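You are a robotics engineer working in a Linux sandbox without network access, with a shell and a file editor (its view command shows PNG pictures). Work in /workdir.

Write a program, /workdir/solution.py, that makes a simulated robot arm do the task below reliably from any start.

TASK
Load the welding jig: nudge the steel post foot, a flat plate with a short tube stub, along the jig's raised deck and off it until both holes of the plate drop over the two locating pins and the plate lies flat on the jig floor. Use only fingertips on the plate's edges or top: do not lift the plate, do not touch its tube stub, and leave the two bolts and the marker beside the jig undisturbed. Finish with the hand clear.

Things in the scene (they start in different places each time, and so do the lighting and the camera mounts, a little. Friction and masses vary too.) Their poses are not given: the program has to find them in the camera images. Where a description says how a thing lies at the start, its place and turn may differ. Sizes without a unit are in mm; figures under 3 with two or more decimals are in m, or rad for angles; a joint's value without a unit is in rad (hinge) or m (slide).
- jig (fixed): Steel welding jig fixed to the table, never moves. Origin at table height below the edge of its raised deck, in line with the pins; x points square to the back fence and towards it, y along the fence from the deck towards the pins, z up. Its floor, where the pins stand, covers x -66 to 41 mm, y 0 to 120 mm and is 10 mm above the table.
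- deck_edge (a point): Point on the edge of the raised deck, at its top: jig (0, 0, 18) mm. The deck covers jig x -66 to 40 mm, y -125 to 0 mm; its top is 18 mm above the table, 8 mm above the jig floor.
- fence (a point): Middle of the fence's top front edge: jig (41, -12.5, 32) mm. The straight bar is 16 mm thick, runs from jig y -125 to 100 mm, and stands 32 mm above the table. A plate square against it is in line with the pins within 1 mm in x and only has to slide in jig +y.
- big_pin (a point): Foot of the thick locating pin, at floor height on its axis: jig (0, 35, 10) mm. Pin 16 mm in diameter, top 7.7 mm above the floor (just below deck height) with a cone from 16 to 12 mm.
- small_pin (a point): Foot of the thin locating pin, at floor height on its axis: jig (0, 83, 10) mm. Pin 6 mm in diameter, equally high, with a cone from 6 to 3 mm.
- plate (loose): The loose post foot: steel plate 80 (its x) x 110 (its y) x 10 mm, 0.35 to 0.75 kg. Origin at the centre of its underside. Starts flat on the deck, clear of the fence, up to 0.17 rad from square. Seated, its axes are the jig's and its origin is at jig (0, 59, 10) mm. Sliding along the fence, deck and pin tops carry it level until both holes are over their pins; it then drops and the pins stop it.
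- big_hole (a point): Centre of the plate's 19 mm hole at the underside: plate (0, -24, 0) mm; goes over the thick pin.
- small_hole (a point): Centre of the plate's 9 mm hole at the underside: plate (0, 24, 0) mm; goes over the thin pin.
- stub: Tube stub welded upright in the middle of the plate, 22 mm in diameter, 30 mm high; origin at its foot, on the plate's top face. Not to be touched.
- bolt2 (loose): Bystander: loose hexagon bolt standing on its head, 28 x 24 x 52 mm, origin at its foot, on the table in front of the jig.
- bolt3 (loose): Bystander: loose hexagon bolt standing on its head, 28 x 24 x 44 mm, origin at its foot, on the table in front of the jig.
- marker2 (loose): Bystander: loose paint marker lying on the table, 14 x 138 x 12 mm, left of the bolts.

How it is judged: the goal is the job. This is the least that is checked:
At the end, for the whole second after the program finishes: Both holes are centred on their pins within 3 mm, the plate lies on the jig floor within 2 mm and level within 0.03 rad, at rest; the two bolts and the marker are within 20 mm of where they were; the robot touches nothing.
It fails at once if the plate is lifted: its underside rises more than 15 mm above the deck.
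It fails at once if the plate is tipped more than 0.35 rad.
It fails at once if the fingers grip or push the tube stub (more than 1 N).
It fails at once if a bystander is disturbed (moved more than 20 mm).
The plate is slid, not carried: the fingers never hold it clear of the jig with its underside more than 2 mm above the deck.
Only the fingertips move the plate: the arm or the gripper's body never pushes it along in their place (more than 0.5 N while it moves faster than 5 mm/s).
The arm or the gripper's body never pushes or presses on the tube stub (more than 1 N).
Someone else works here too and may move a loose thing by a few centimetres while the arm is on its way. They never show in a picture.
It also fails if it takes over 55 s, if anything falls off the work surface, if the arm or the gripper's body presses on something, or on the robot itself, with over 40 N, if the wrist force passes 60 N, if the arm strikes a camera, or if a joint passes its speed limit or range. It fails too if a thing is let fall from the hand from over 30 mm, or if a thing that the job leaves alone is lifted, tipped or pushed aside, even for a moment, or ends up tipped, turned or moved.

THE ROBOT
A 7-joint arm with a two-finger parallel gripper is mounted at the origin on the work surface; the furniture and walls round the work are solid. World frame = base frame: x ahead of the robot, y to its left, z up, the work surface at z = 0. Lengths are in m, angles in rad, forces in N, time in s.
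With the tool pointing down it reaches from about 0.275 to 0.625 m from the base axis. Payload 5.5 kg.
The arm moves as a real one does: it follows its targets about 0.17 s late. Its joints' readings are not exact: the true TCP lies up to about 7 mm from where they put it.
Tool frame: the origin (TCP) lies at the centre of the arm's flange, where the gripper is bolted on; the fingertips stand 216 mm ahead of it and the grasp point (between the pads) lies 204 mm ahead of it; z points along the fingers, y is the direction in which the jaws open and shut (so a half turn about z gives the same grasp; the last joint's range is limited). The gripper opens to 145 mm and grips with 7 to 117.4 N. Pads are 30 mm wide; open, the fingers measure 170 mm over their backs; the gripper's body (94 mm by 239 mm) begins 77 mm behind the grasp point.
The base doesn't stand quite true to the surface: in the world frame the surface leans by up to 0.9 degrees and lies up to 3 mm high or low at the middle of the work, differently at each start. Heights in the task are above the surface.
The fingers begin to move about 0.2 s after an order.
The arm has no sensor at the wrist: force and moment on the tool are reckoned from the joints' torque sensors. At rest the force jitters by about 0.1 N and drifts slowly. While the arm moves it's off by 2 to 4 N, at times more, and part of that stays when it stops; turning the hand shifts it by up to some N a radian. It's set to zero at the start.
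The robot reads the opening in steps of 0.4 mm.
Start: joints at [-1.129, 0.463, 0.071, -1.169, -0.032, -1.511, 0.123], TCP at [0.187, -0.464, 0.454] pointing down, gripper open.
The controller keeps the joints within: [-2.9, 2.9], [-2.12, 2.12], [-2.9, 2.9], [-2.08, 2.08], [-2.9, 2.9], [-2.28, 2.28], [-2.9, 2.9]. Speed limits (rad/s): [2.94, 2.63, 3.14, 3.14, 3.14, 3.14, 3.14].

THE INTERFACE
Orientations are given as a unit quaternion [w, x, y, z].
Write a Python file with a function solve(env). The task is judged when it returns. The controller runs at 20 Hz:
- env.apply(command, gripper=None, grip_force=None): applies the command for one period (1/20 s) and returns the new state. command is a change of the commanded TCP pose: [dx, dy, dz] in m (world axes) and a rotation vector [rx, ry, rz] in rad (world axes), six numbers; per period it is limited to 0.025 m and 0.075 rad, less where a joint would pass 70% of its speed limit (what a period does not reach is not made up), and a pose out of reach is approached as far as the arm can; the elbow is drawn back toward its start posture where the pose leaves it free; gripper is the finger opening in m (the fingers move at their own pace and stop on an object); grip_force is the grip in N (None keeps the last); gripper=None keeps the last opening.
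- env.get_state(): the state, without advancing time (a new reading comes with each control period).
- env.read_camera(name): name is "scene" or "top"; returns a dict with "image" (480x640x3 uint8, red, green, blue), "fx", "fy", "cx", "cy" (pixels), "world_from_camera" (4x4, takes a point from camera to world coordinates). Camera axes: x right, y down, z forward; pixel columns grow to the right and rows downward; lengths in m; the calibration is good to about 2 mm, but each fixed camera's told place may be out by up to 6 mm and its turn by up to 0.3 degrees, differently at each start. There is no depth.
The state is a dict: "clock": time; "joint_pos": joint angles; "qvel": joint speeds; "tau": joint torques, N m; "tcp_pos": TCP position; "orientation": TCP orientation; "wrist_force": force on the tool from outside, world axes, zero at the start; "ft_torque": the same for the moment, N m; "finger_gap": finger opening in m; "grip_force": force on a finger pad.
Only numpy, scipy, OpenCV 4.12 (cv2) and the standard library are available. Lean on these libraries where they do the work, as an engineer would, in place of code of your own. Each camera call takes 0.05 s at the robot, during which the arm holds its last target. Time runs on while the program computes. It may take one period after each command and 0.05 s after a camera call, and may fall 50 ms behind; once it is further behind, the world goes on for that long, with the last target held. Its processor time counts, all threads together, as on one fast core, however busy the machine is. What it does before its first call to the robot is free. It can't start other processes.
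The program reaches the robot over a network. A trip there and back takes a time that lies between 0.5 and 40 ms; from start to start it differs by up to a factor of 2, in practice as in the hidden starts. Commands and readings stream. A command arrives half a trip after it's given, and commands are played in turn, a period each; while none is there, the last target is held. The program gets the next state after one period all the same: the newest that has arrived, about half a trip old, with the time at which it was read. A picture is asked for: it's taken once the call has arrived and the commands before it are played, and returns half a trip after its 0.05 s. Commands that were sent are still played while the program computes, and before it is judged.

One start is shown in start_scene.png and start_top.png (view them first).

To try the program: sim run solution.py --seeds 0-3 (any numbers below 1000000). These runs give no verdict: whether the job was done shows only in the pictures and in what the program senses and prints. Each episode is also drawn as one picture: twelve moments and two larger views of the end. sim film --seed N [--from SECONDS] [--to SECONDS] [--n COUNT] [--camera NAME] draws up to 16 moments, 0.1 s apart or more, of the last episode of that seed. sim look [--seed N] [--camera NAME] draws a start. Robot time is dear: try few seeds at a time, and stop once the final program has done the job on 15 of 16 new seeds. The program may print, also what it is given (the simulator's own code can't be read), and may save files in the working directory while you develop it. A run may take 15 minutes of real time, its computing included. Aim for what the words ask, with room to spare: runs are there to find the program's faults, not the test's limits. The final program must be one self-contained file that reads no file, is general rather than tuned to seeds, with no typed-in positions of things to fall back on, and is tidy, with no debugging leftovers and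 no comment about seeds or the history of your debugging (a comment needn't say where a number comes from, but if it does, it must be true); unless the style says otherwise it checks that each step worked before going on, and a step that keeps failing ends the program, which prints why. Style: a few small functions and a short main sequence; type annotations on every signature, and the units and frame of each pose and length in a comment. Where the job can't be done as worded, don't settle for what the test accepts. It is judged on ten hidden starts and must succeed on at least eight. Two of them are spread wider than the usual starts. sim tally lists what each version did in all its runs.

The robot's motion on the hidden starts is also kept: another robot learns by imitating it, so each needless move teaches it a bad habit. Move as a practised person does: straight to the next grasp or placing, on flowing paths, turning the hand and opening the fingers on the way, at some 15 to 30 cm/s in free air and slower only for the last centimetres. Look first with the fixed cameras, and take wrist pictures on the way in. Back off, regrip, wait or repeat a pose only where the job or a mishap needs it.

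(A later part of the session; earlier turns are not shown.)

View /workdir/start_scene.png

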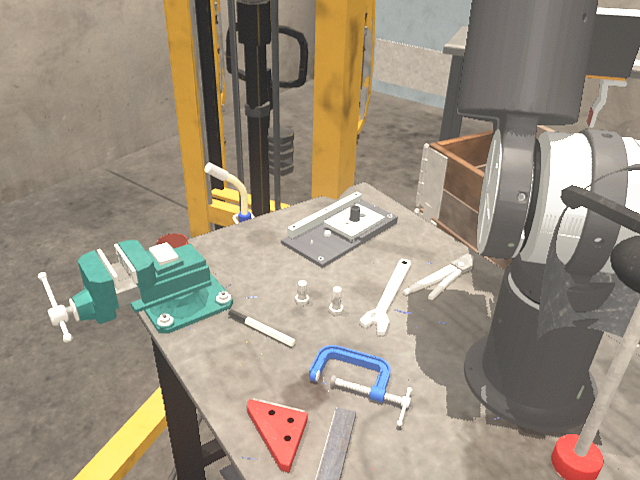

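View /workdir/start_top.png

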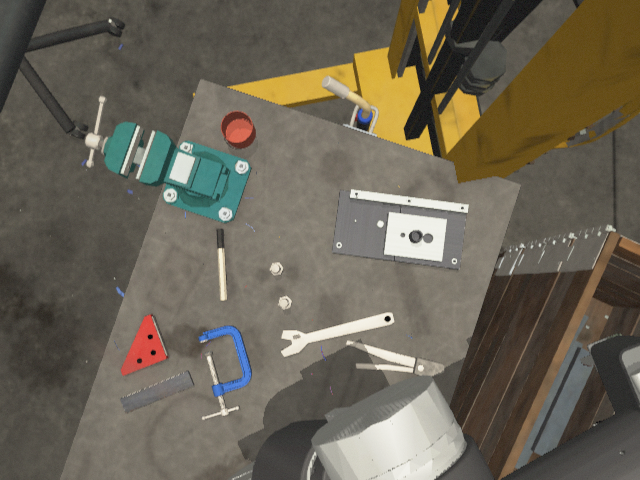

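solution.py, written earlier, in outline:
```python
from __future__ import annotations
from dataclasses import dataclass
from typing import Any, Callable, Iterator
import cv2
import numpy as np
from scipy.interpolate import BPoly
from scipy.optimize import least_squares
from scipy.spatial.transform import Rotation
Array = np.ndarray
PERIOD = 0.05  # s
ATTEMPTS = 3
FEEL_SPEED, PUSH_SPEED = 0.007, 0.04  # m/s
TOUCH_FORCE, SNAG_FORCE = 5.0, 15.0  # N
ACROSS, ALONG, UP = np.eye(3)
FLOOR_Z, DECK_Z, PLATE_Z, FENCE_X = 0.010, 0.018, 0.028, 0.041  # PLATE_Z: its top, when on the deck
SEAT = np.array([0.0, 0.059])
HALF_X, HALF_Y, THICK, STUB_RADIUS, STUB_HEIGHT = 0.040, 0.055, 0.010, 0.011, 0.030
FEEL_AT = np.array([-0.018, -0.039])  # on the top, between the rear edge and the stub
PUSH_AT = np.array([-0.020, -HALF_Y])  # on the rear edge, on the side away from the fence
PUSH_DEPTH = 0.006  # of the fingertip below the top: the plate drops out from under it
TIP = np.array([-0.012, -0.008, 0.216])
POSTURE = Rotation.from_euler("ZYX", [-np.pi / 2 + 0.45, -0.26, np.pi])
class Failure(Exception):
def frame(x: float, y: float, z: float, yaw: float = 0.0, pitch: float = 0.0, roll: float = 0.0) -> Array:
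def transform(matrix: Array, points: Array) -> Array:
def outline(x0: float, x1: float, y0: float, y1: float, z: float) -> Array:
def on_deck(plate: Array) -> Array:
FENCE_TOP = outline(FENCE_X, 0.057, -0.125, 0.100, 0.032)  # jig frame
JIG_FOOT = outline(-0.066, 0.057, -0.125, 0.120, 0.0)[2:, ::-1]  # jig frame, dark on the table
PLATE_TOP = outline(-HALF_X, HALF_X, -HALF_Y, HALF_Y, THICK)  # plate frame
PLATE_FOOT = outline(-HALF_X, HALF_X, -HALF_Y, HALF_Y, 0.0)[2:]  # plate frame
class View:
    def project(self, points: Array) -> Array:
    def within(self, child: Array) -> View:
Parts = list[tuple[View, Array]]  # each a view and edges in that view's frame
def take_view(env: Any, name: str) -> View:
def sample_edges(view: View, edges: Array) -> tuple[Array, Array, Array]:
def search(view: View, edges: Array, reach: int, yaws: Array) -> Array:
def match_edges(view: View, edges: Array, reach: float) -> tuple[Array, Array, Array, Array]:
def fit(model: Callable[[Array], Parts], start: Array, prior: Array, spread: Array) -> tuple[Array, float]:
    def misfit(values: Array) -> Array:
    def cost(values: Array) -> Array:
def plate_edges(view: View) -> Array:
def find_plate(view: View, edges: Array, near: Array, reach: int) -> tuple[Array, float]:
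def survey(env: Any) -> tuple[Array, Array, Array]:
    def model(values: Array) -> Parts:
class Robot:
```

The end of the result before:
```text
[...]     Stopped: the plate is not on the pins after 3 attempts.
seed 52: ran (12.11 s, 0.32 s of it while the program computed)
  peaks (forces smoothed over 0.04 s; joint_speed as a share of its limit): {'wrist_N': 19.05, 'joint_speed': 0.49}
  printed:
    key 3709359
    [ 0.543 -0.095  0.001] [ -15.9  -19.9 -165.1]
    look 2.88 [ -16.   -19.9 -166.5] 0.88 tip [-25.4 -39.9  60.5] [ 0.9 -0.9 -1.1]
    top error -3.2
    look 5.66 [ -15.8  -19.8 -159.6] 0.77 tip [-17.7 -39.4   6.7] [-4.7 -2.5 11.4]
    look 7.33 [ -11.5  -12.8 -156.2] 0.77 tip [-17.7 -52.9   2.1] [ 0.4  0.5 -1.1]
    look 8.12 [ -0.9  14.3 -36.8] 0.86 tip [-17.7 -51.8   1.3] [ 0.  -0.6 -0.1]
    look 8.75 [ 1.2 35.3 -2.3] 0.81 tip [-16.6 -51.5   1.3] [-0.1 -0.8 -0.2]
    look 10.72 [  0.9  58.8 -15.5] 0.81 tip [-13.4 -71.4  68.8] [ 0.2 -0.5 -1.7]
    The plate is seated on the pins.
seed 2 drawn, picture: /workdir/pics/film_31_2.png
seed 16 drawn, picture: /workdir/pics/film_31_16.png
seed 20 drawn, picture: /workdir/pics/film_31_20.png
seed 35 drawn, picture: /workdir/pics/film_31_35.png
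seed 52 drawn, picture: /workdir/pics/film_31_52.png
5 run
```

```bash
cd /workdir; cat > t8.py <<'E'
from solution import *
import pickle,glob,sys
np.set_printoptions(precision=1,suppress=True,linewidth=200)
rows=[]
for f in sorted(glob.glob('data/r_*')):
    log,pics=pickle.load(open(f,'rb'))
    class E:
        def read_camera(s,n): return [c for m,c,_ in pics if m==n][0]
    J,Js,p=survey(E());I=[];out=[]
    for n,c,s in pics[2:8]:
        class E2: read_camera=lambda s,n:c
        v=take_view(E2(),'scene').within(Js)
        R=Rotation.from_quat(np.roll(s['orientation'],-1))
        P=transform(np.linalg.inv(J),s['tcp_pos']+R.apply([-.012,0,.202]))
        px=v.project(P);o=np.round(px).astype(int)-16
        im=c['image'][o[1]:o[1]+33,o[0]:o[0]+33].astype(np.float32)
        r,g,b=im.transpose(2,0,1);red=(r-g-np.abs(g-b))/(r+20)
        w=np.clip(red-.1,0,None);m=cv2.moments(w)
        q=o+np.array([m['m10'],m['m01']])/max(m['m00'],1e-9)
        x,y,ww=np.linalg.solve(v.within(frame(0,0,P[2])).matrix[:,[0,1,3]],np.r_[q,1])
        out.append(((np.array([x,y])/ww-P[:2])*1e3,round(m['m00'],1)))
        a=cv2.resize(im[:,:,::-1].astype(np.uint8),None,fx=5,fy=5,interpolation=0)
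        I+=[a,cv2.resize(np.dstack([np.clip(w*600,0,255)]*3).astype(np.uint8),None,fx=5,fy=5,interpolation=0)]
    print(f[7:14],*[f'{a} {b}' for a,b in out])
    rows.append(np.hstack(I+[np.zeros_like(a)]*(12-len(I))))
cv2.imwrite('z.png',np.vstack(rows))
E
OPENBLAS_NUM_THREADS=1 python3 t8.py
```

View /workdir/z.png

```text
3424684 [ 12.2 -11.8] 1.4 [ 7.9 -6.4] 3.0 [ 9.1 -9.4] 1.9 [ 7.6 -7.5] 1.9 [ 9.7 -8.8] 1.8 [ 9.7 -8.8] 1.9
3522101 [  6.8 -12.9] 4.9 [ 4.4 -8.6] 4.7 [ 2.7 -9.4] 4.7 [ 2.5 -8.7] 4.2 [ 2.6 -8.4] 4.3 [ 3.6 -8.7] 4.4
3575653 [10.5 -6. ] 4.8 [ 7.1 -1.2] 4.3 [ 5.8 -2.6] 4.0 [ 6.9 -3.3] 4.2 [ 7.8 -3.2] 4.0 [ 7.7 -1. ] 4.5
3692620 [  9.1 -18.9] 4.9 [  5.8 -13.2] 4.4 [  7.1 -14.4] 5.0 [  4.  -11.8] 4.7 [  6.4 -14.5] 5.1 [  6.7 -15. ] 4.8
3709359 [ 11.3 -13.2] 5.0 [ 9.1 -9.7] 4.3 [  6.6 -10.3] 4.2 [  6.6 -10.8] 4.1 [  8.4 -11.3] 4.2 [ 8.9 -9.2] 4.2
3730840 [ 15.1 -29.6] 6.6 [ 11.4 -22.5] 6.3 [ 13.1 -26.5] 6.0 [ 11.  -23.1] 5.6 [ 11.3 -21.2] 5.2 [ 10.8 -20.4] 5.0
3755345 [ 11.4 -10.7] 2.4 [ 8.  -6.3] 2.1 [ 4.4 -6.8] 2.1 [ 4.6 -6.3] 2.0 [ 5.  -6.7] 2.0 [ 5.2 -6.5] 1.9
```

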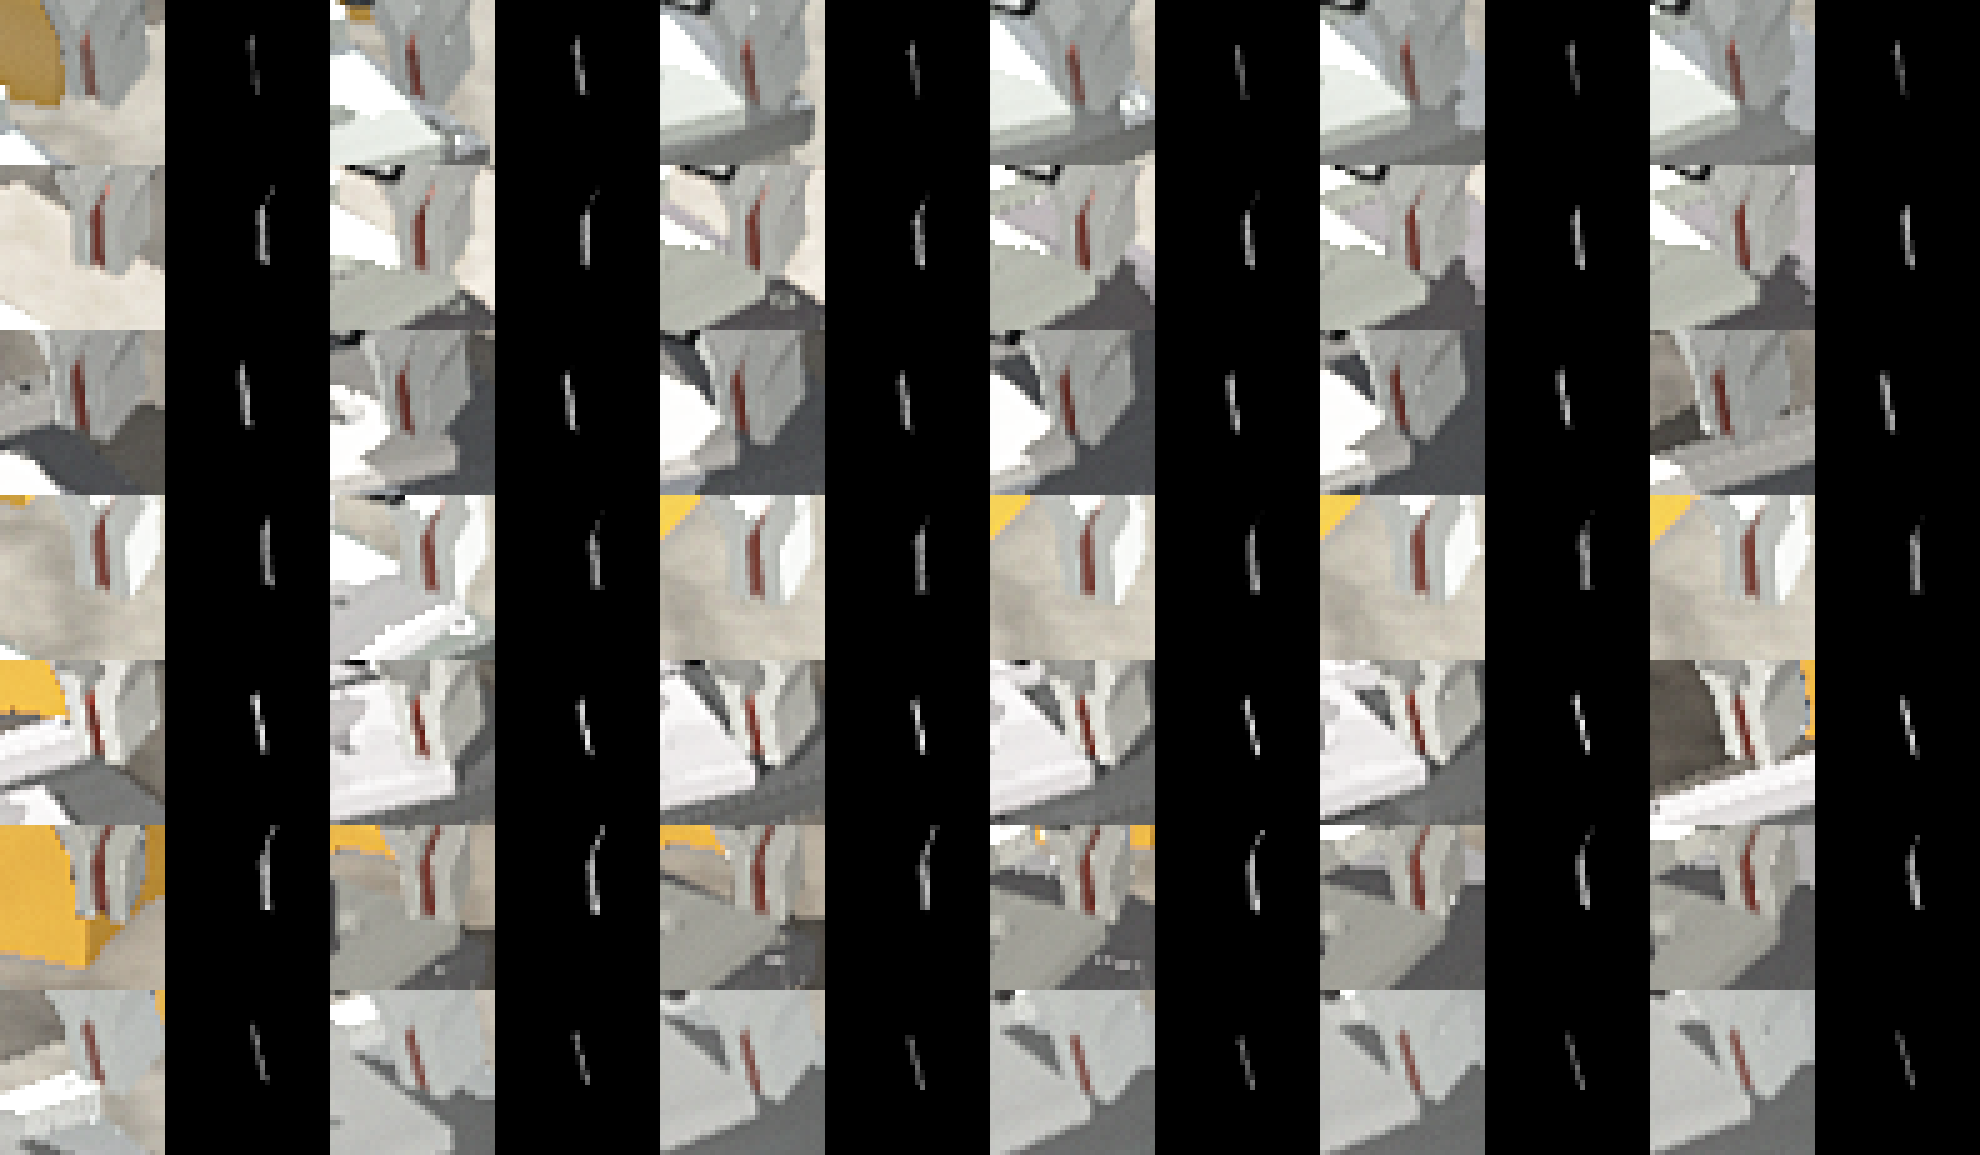

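```bash
cd /workdir; cat > t9.py <<'E'
from solution import *
import pickle,glob,sys
np.set_printoptions(precision=1,suppress=True,linewidth=200)
TOP={'3424684':None}
for f in sorted(glob.glob('data/r_*')):
    log,pics=pickle.load(open(f,'rb'))
    class E:
        def read_camera(s,n): return [c for m,c,_ in pics if m==n][0]
    J,Js,p=survey(E());out=[];iJ=np.linalg.inv(J)
    def pt(s,t): return transform(iJ,s['tcp_pos']+Rotation.from_quat(np.roll(s['orientation'],-1)).apply(t))
    F=np.array([s['wrist_force'][2] for c,s in log]);k=40+np.argmax(F[40:]>np.median(F)+5);dz=pt(log[k][1],TIP)[2]-.028
    for n,c,s in pics[2:]:
        class E2: read_camera=lambda s,n:c
        v=take_view(E2(),'scene').within(Js)
        P=pt(s,[-.015,0,.216])-[0,0,dz]
        if P[2]>.035: continue
        px=v.project(P);o=np.round(px).astype(int)-16
        r,g,b=c['image'][o[1]:o[1]+33,o[0]:o[0]+33].astype(np.float32).transpose(2,0,1)
        w=np.clip((r-g-np.abs(g-b))/(r+20)-.1,0,None);rows=w.sum(1)
        last=np.flatnonzero(rows>.3*rows.max())[-1];sel=np.arange(last-6,last+1)
        u=np.polyval(np.polyfit(sel,w[sel]@np.arange(33)/rows[sel],1),last+.5)
        x,y,ww=np.linalg.solve(v.within(frame(0,0,P[2])).matrix[:,[0,1,3]],np.r_[o+[u,last+.5],1])
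        seen=np.array([x/ww,y/ww,P[2]])
        p,q=find_plate(v,plate_edges(v.within(on_deck(p))),p,30)
        out.append(((seen-P)[:2]*1e3,transform(np.linalg.inv(on_deck(p)),seen)[:2]*1e3,p[2]*1e3))
    print(f[7:14],round(dz*1e3,1),*[f'{a}{b}{c:.0f}' for a,b,c in out[:6]])
E
OPENBLAS_NUM_THREADS=1 python3 t9.py
```

```text
3424684 -0.2 [ 10.6 -12.5][-20.4 -67.4]-172 [ 4.9 -7.7][-25.6 -64.2]-164 [  9.9 -11. ][-21.2 -66.3]-72 [ 7.4 -9.1][-23.8 -64.8]-9 [ 11.6 -11.4][-18.4 -67.2]1 [ 6.6 -8.8][-22.1 -64.6]-3
3522101 2.2 [  6.1 -11.1][-21.9 -50.6]129 [  5.  -13.3][-24.1 -66. ]127 [  5.9 -13.5][-22.6 -66.4]127 [  2.8 -11.3][-22.5 -64.1]29 [  5.1 -12.2][-18.4 -65.2]6
3575653 -1.0 [ 6.3 -2.3][-20.2 -42.5]-151 [ 4.8 -3.6][-24.7 -64. ]-151 [ 5.7 -4.6][-24.  -63.7]8 [ 7.1 -4.7][-19.7 -63.6]2
3692620 -1.6 [  2.6 -11.7][-24.8 -51.5]153 [  5.  -14.2][-23.  -54.2]163 [  2.  -14.5][-27.7 -64.2]165 [  4.6 -16.4][-24.8 -64.7]217 [  3.7 -14.6][-21.1 -64.5]121 [  3.8 -14.7][-17.9 -64.6]35
3709359 -3.2 [ 3.9 -9. ][-20.6 -49.8]-160 [ 1.6 -9. ][-22.9 -63.8]-156 [  1.2 -10. ][-24.4 -63.1]-40 [  3.9 -11.1][-21.4 -63.4]0
3730840 -2.3 [  2.4 -13.9][-25.6 -53.3]130 [  5.7 -18.3][-23.4 -67.6]141 [  5.8 -18.8][-24.5 -68. ]251 [  5.2 -16.8][-23.5 -65.7]255 [  5.5 -17.1][-20.7 -65.6]216 [  6.2 -16.9][-17.8 -66.2]195
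3755345 0.6 [ 5.7 -9.8][-28.9 -62.6]41 [ 5.9 -9.2][-27.7 -62.4]93 [ 5.8 -9.6][-26.5 -62.5]44 [ 7.9 -9.9][-23.  -62.9]7 [  9.8 -10.5][-20.  -63.6]7 [ 8.5 -9.8][-20.2 -62.9]5
/workdir/t9.py:21: RuntimeWarning: invalid value encountered in divide
  u=np.polyval(np.polyfit(sel,w[sel]@np.arange(33)/rows[sel],1),last+.5)
```

```bash
cd /workdir; cat > qs.py <<'E'
import numpy as np
def run(law,xp0,N=1500,wide=False,seed=0,trace=False):
    g=np.random.default_rng(seed);U=lambda a,b:g.uniform(a,b,N)
    x,y,t=(U(-32,-8),U(-65,-10),U(-.22,.22)) if wide else (U(-24,-9),U(-60,-18),U(-.17,.17))
    x=np.minimum(x,39-40*np.cos(t)-55*abs(np.sin(t)));s0=np.c_[x,y,t].copy()
    c2=U(35,60)**2;muf=U(.7,1.3);muw=U(.15,.6);xp=np.clip(xp0+g.normal(0,3.5,N),-39.5,0)
    W=lambda a,b:(x+a*np.cos(t)-b*np.sin(t),y+a*np.sin(t)+b*np.cos(t))
    px,py=W(xp,-55);anch=xp.copy();k=1.
    for leg in range(6):
        tn=t+g.normal(0,.015,N);xn=x+g.normal(0,.5,N)
        left=56-y+3;n=np.maximum(np.ceil(left/28),1);r=np.clip(left/n,0,None)*(y<55.5)
        rear=41-(xn+40*np.cos(tn)+55*np.sin(tn));front=41-(xn+40*np.cos(tn)-55*np.sin(tn))
        d=law(rear,front,r,tn,left)*(r>0);M=700
        for i in range(M):
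            on=y<56;px=px+d/M*on;py=py+r/M*on;C,S=np.cos(t),np.sin(t)
            lx=(px-x)*C+(py-y)*S;ly=-(px-x)*S+(py-y)*C
            Nn=np.maximum(ly+55,0)*.15;f=np.clip((lx-anch)*.15,-muf*Nn,muf*Nn);anch=lx-f/.15
            Fx=f*C-Nn*S;Fy=f*S+Nn*C;T=lx*Nn+55*f
            for b in(-55,55):
                cx,cy=W(40,b);R=np.maximum(cx-41,0)*.15;Fx=Fx-R;Fy=Fy-muw*R;T=T-(cx-x)*muw*R+(cy-y)*R
            x=x+Fx*on;y=y+Fy*on;t=t+T/c2*on
    bad=(np.abs(x+24*t)>2.5)|(np.abs(x-24*t)>2.5)|(y<55)
    return bad.mean(),s0[bad].mean(0).round(2) if bad.any() else ''
def mk(a,b,lo,ex=1.5): return lambda rear,front,r,t,left:np.clip(np.maximum(rear,0)+ex-a*np.maximum(front-b*r,0),lo*r,.8*r)
if __name__=='__main__':
  for xp in(-17,-24,-28):
    for a,b,lo in((0,0,0),(1,.35,0),(1.3,.35,-.2),(1,.5,-.2),(2,.5,-.2),(2,.6,0),(1.3,.2,-.3),(3,.6,-.3)):
        print(xp,a,b,lo,run(mk(a,b,lo),xp,600),run(mk(a,b,lo),xp,600,wide=True))
E
time OPENBLAS_NUM_THREADS=1 python3 qs.py
```

```text
-17 0 0 0 (np.float64(0.15333333333333332), array([-19.67, -38.54,   0.1 ])) (np.float64(0.31333333333333335), array([-24.17, -35.78,   0.1 ]))
-17 1 0.35 0 (np.float64(0.10166666666666667), array([-18.84, -33.01,   0.1 ])) (np.float64(0.26), array([-23.68, -33.54,   0.11]))
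-17 1.3 0.35 -0.2 (np.float64(0.065), array([-19.23, -31.81,   0.11])) (np.float64(0.185), array([-24.4 , -30.61,   0.11]))
-17 1 0.5 -0.2 (np.float64(0.12166666666666667), array([-19.33, -33.4 ,   0.09])) (np.float64(0.27666666666666667), array([-24.29, -33.7 ,   0.1 ]))
-17 2 0.5 -0.2 (np.float64(0.058333333333333334), array([-18.49, -31.71,   0.11])) (np.float64(0.16333333333333333), array([-24.27, -29.9 ,   0.12]))
-17 2 0.6 0 (np.float64(0.09833333333333333), array([-18.93, -33.59,   0.1 ])) (np.float64(0.23333333333333334), array([-23.8 , -32.16,   0.11]))
-17 1.3 0.2 -0.3 (np.float64(0.04833333333333333), array([-18.8 , -30.48,   0.12])) (np.float64(0.14166666666666666), array([-24.21, -27.79,   0.13]))
-17 3 0.6 -0.3 (np.float64(0.04833333333333333), array([-18.46, -32.6 ,   0.11])) (np.float64(0.13833333333333334), array([-24.08, -27.49,   0.13]))
-24 0 0 0 (np.float64(0.03166666666666667), array([-21.86, -36.04,   0.14])) (np.float64(0.135), array([-26.34, -34.5 ,   0.14]))
-24 1 0.35 0 (np.float64(0.01), array([-18.98, -26.62,   0.15])) (np.float64(0.06), array([-25.03, -25.79,   0.16]))
-24 1.3 0.35 -0.2 (np.float64(0.0033333333333333335), array([-21.97, -24.74,   0.14])) (np.float64(0.03166666666666667), array([-25.98, -23.34,   0.18]))
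-24 1 0.5 -0.2 (np.float64(0.011666666666666667), array([-20.96, -26.1 ,   0.15])) (np.float64(0.058333333333333334), array([-25.99, -24.15,   0.15]))
-24 2 0.5 -0.2 (np.float64(0.0), '') (np.float64(0.03), array([-25.8 , -21.78,   0.18]))
-24 2 0.6 0 (np.float64(0.01), array([-20.64, -26.41,   0.15])) (np.float64(0.056666666666666664), array([-24.77, -26.49,   0.17]))
-24 1.3 0.2 -0.3 (np.float64(0.005), array([-21.68, -24.9 ,   0.15])) (np.float64(0.03833333333333333), array([-25.45, -19.94,   0.16]))
-24 3 0.6 -0.3 (np.float64(0.0), '') (np.float64(0.04), array([-26.54, -20.83,   0.16]))
-28 0 0 0 (np.float64(0.008333333333333333), array([-22.36, -27.52,   0.14])) (np.float64(0.07333333333333333), array([-27.36, -31.4 ,   0.16]))
-28 1 0.35 0 (np.float64(0.0), '') (np.float64(0.023333333333333334), array([-26.2 , -22.88,   0.19]))
-28 1.3 0.35 -0.2 (np.float64(0.0), '') (np.float64(0.015), array([-27.2 , -16.92,   0.18]))
-28 1 0.5 -0.2 (np.float64(0.0), '') (np.float64(0.018333333333333333), array([-27.92, -20.45,   0.18]))
-28 2 0.5 -0.2 (np.float64(0.0), '') (np.float64(0.018333333333333333), array([-27.77, -18.01,   0.18]))
-28 2 0.6 0 (np.float64(0.0), '') (np.float64(0.018333333333333333), array([-26.49, -19.11,   0.18]))
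-28 1.3 0.2 -0.3 (np.float64(0.0), '') (np.float64(0.02), array([-28.07, -19.79,   0.18]))
-28 3 0.6 -0.3 (np.float64(0.0), '') (np.float64(0.025), array([-28.  , -17.74,   0.15]))

real	0m27.823s
user	0m27.741s
sys	0m0.037s
```

```bash
cd /workdir; sed -e 's/(U(-32,-8),U(-65,-10),U(-.22,.22)) if wide/(U(-45,0),U(-65,40),U(-.25,.25)) if wide/' -e "s/    return bad.mean().*/    return bad,s0/" -e '/^if __name__/,$d' qs.py > qs2.py; cat >> qs2.py <<'E'
bad,s=run(mk(2,.5,-.2),-27,20000,wide=True)
x,y,t=s.T;run_=59-y;fr=41-(x+40*np.cos(t)-55*np.sin(t));re=41-(x+40*np.cos(t)+55*np.sin(t))
for lo,hi in((19,32),(32,50),(50,70),(70,90),(90,125)):
    m=(run_>lo)&(run_<hi)
    print(lo,hi,'front',[(r,round(bad[m&(abs(fr/run_-r)<.025)&(re/run_<.5)].mean(),2).item()) for r in(.1,.2,.25,.3,.35,.4,.45,.5,.55)])
    print('      rear',[(r,round(bad[m&(abs(re/run_-r)<.05)&(fr/run_<.3)].mean(),2).item()) for r in(.3,.4,.5,.6,.7)])
E
OPENBLAS_NUM_THREADS=1 python3 qs2.py 2>/dev/null
```

```text
19 32 front [(0.1, 0.0), (0.2, 0.0), (0.25, 0.0), (0.3, 0.0), (0.35, 0.0), (0.4, 0.0), (0.45, 0.0), (0.5, 0.08), (0.55, 0.47)]
      rear [(0.3, 0.0), (0.4, 0.0), (0.5, 0.0), (0.6, 0.0), (0.7, 0.0)]
32 50 front [(0.1, 0.0), (0.2, 0.0), (0.25, 0.0), (0.3, 0.0), (0.35, 0.0), (0.4, 0.0), (0.45, 0.11), (0.5, 0.34), (0.55, 0.6)]
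      rear [(0.3, 0.0), (0.4, 0.0), (0.5, 0.0), (0.6, 0.0), (0.7, 0.0)]
50 70 front [(0.1, 0.0), (0.2, 0.0), (0.25, 0.0), (0.3, 0.0), (0.35, 0.01), (0.4, 0.03), (0.45, 0.18), (0.5, 0.43), (0.55, 0.79)]
      rear [(0.3, 0.0), (0.4, 0.0), (0.5, 0.0), (0.6, 0.0), (0.7, 0.0)]
70 90 front [(0.1, 0.0), (0.2, 0.0), (0.25, 0.0), (0.3, 0.0), (0.35, 0.02), (0.4, 0.02), (0.45, 0.14), (0.5, 0.54), (0.55, 0.84)]
      rear [(0.3, 0.0), (0.4, 0.0), (0.5, 0.0), (0.6, 0.0), (0.7, 0.0)]
90 125 front [(0.1, 0.0), (0.2, 0.0), (0.25, 0.0), (0.3, 0.0), (0.35, 0.01), (0.4, 0.03), (0.45, 0.18), (0.5, 0.57), (0.55, 0.89)]
      rear [(0.3, 0.0), (0.4, 0.0), (0.5, 0.0), (0.6, 0.0), (0.7, nan)]
```

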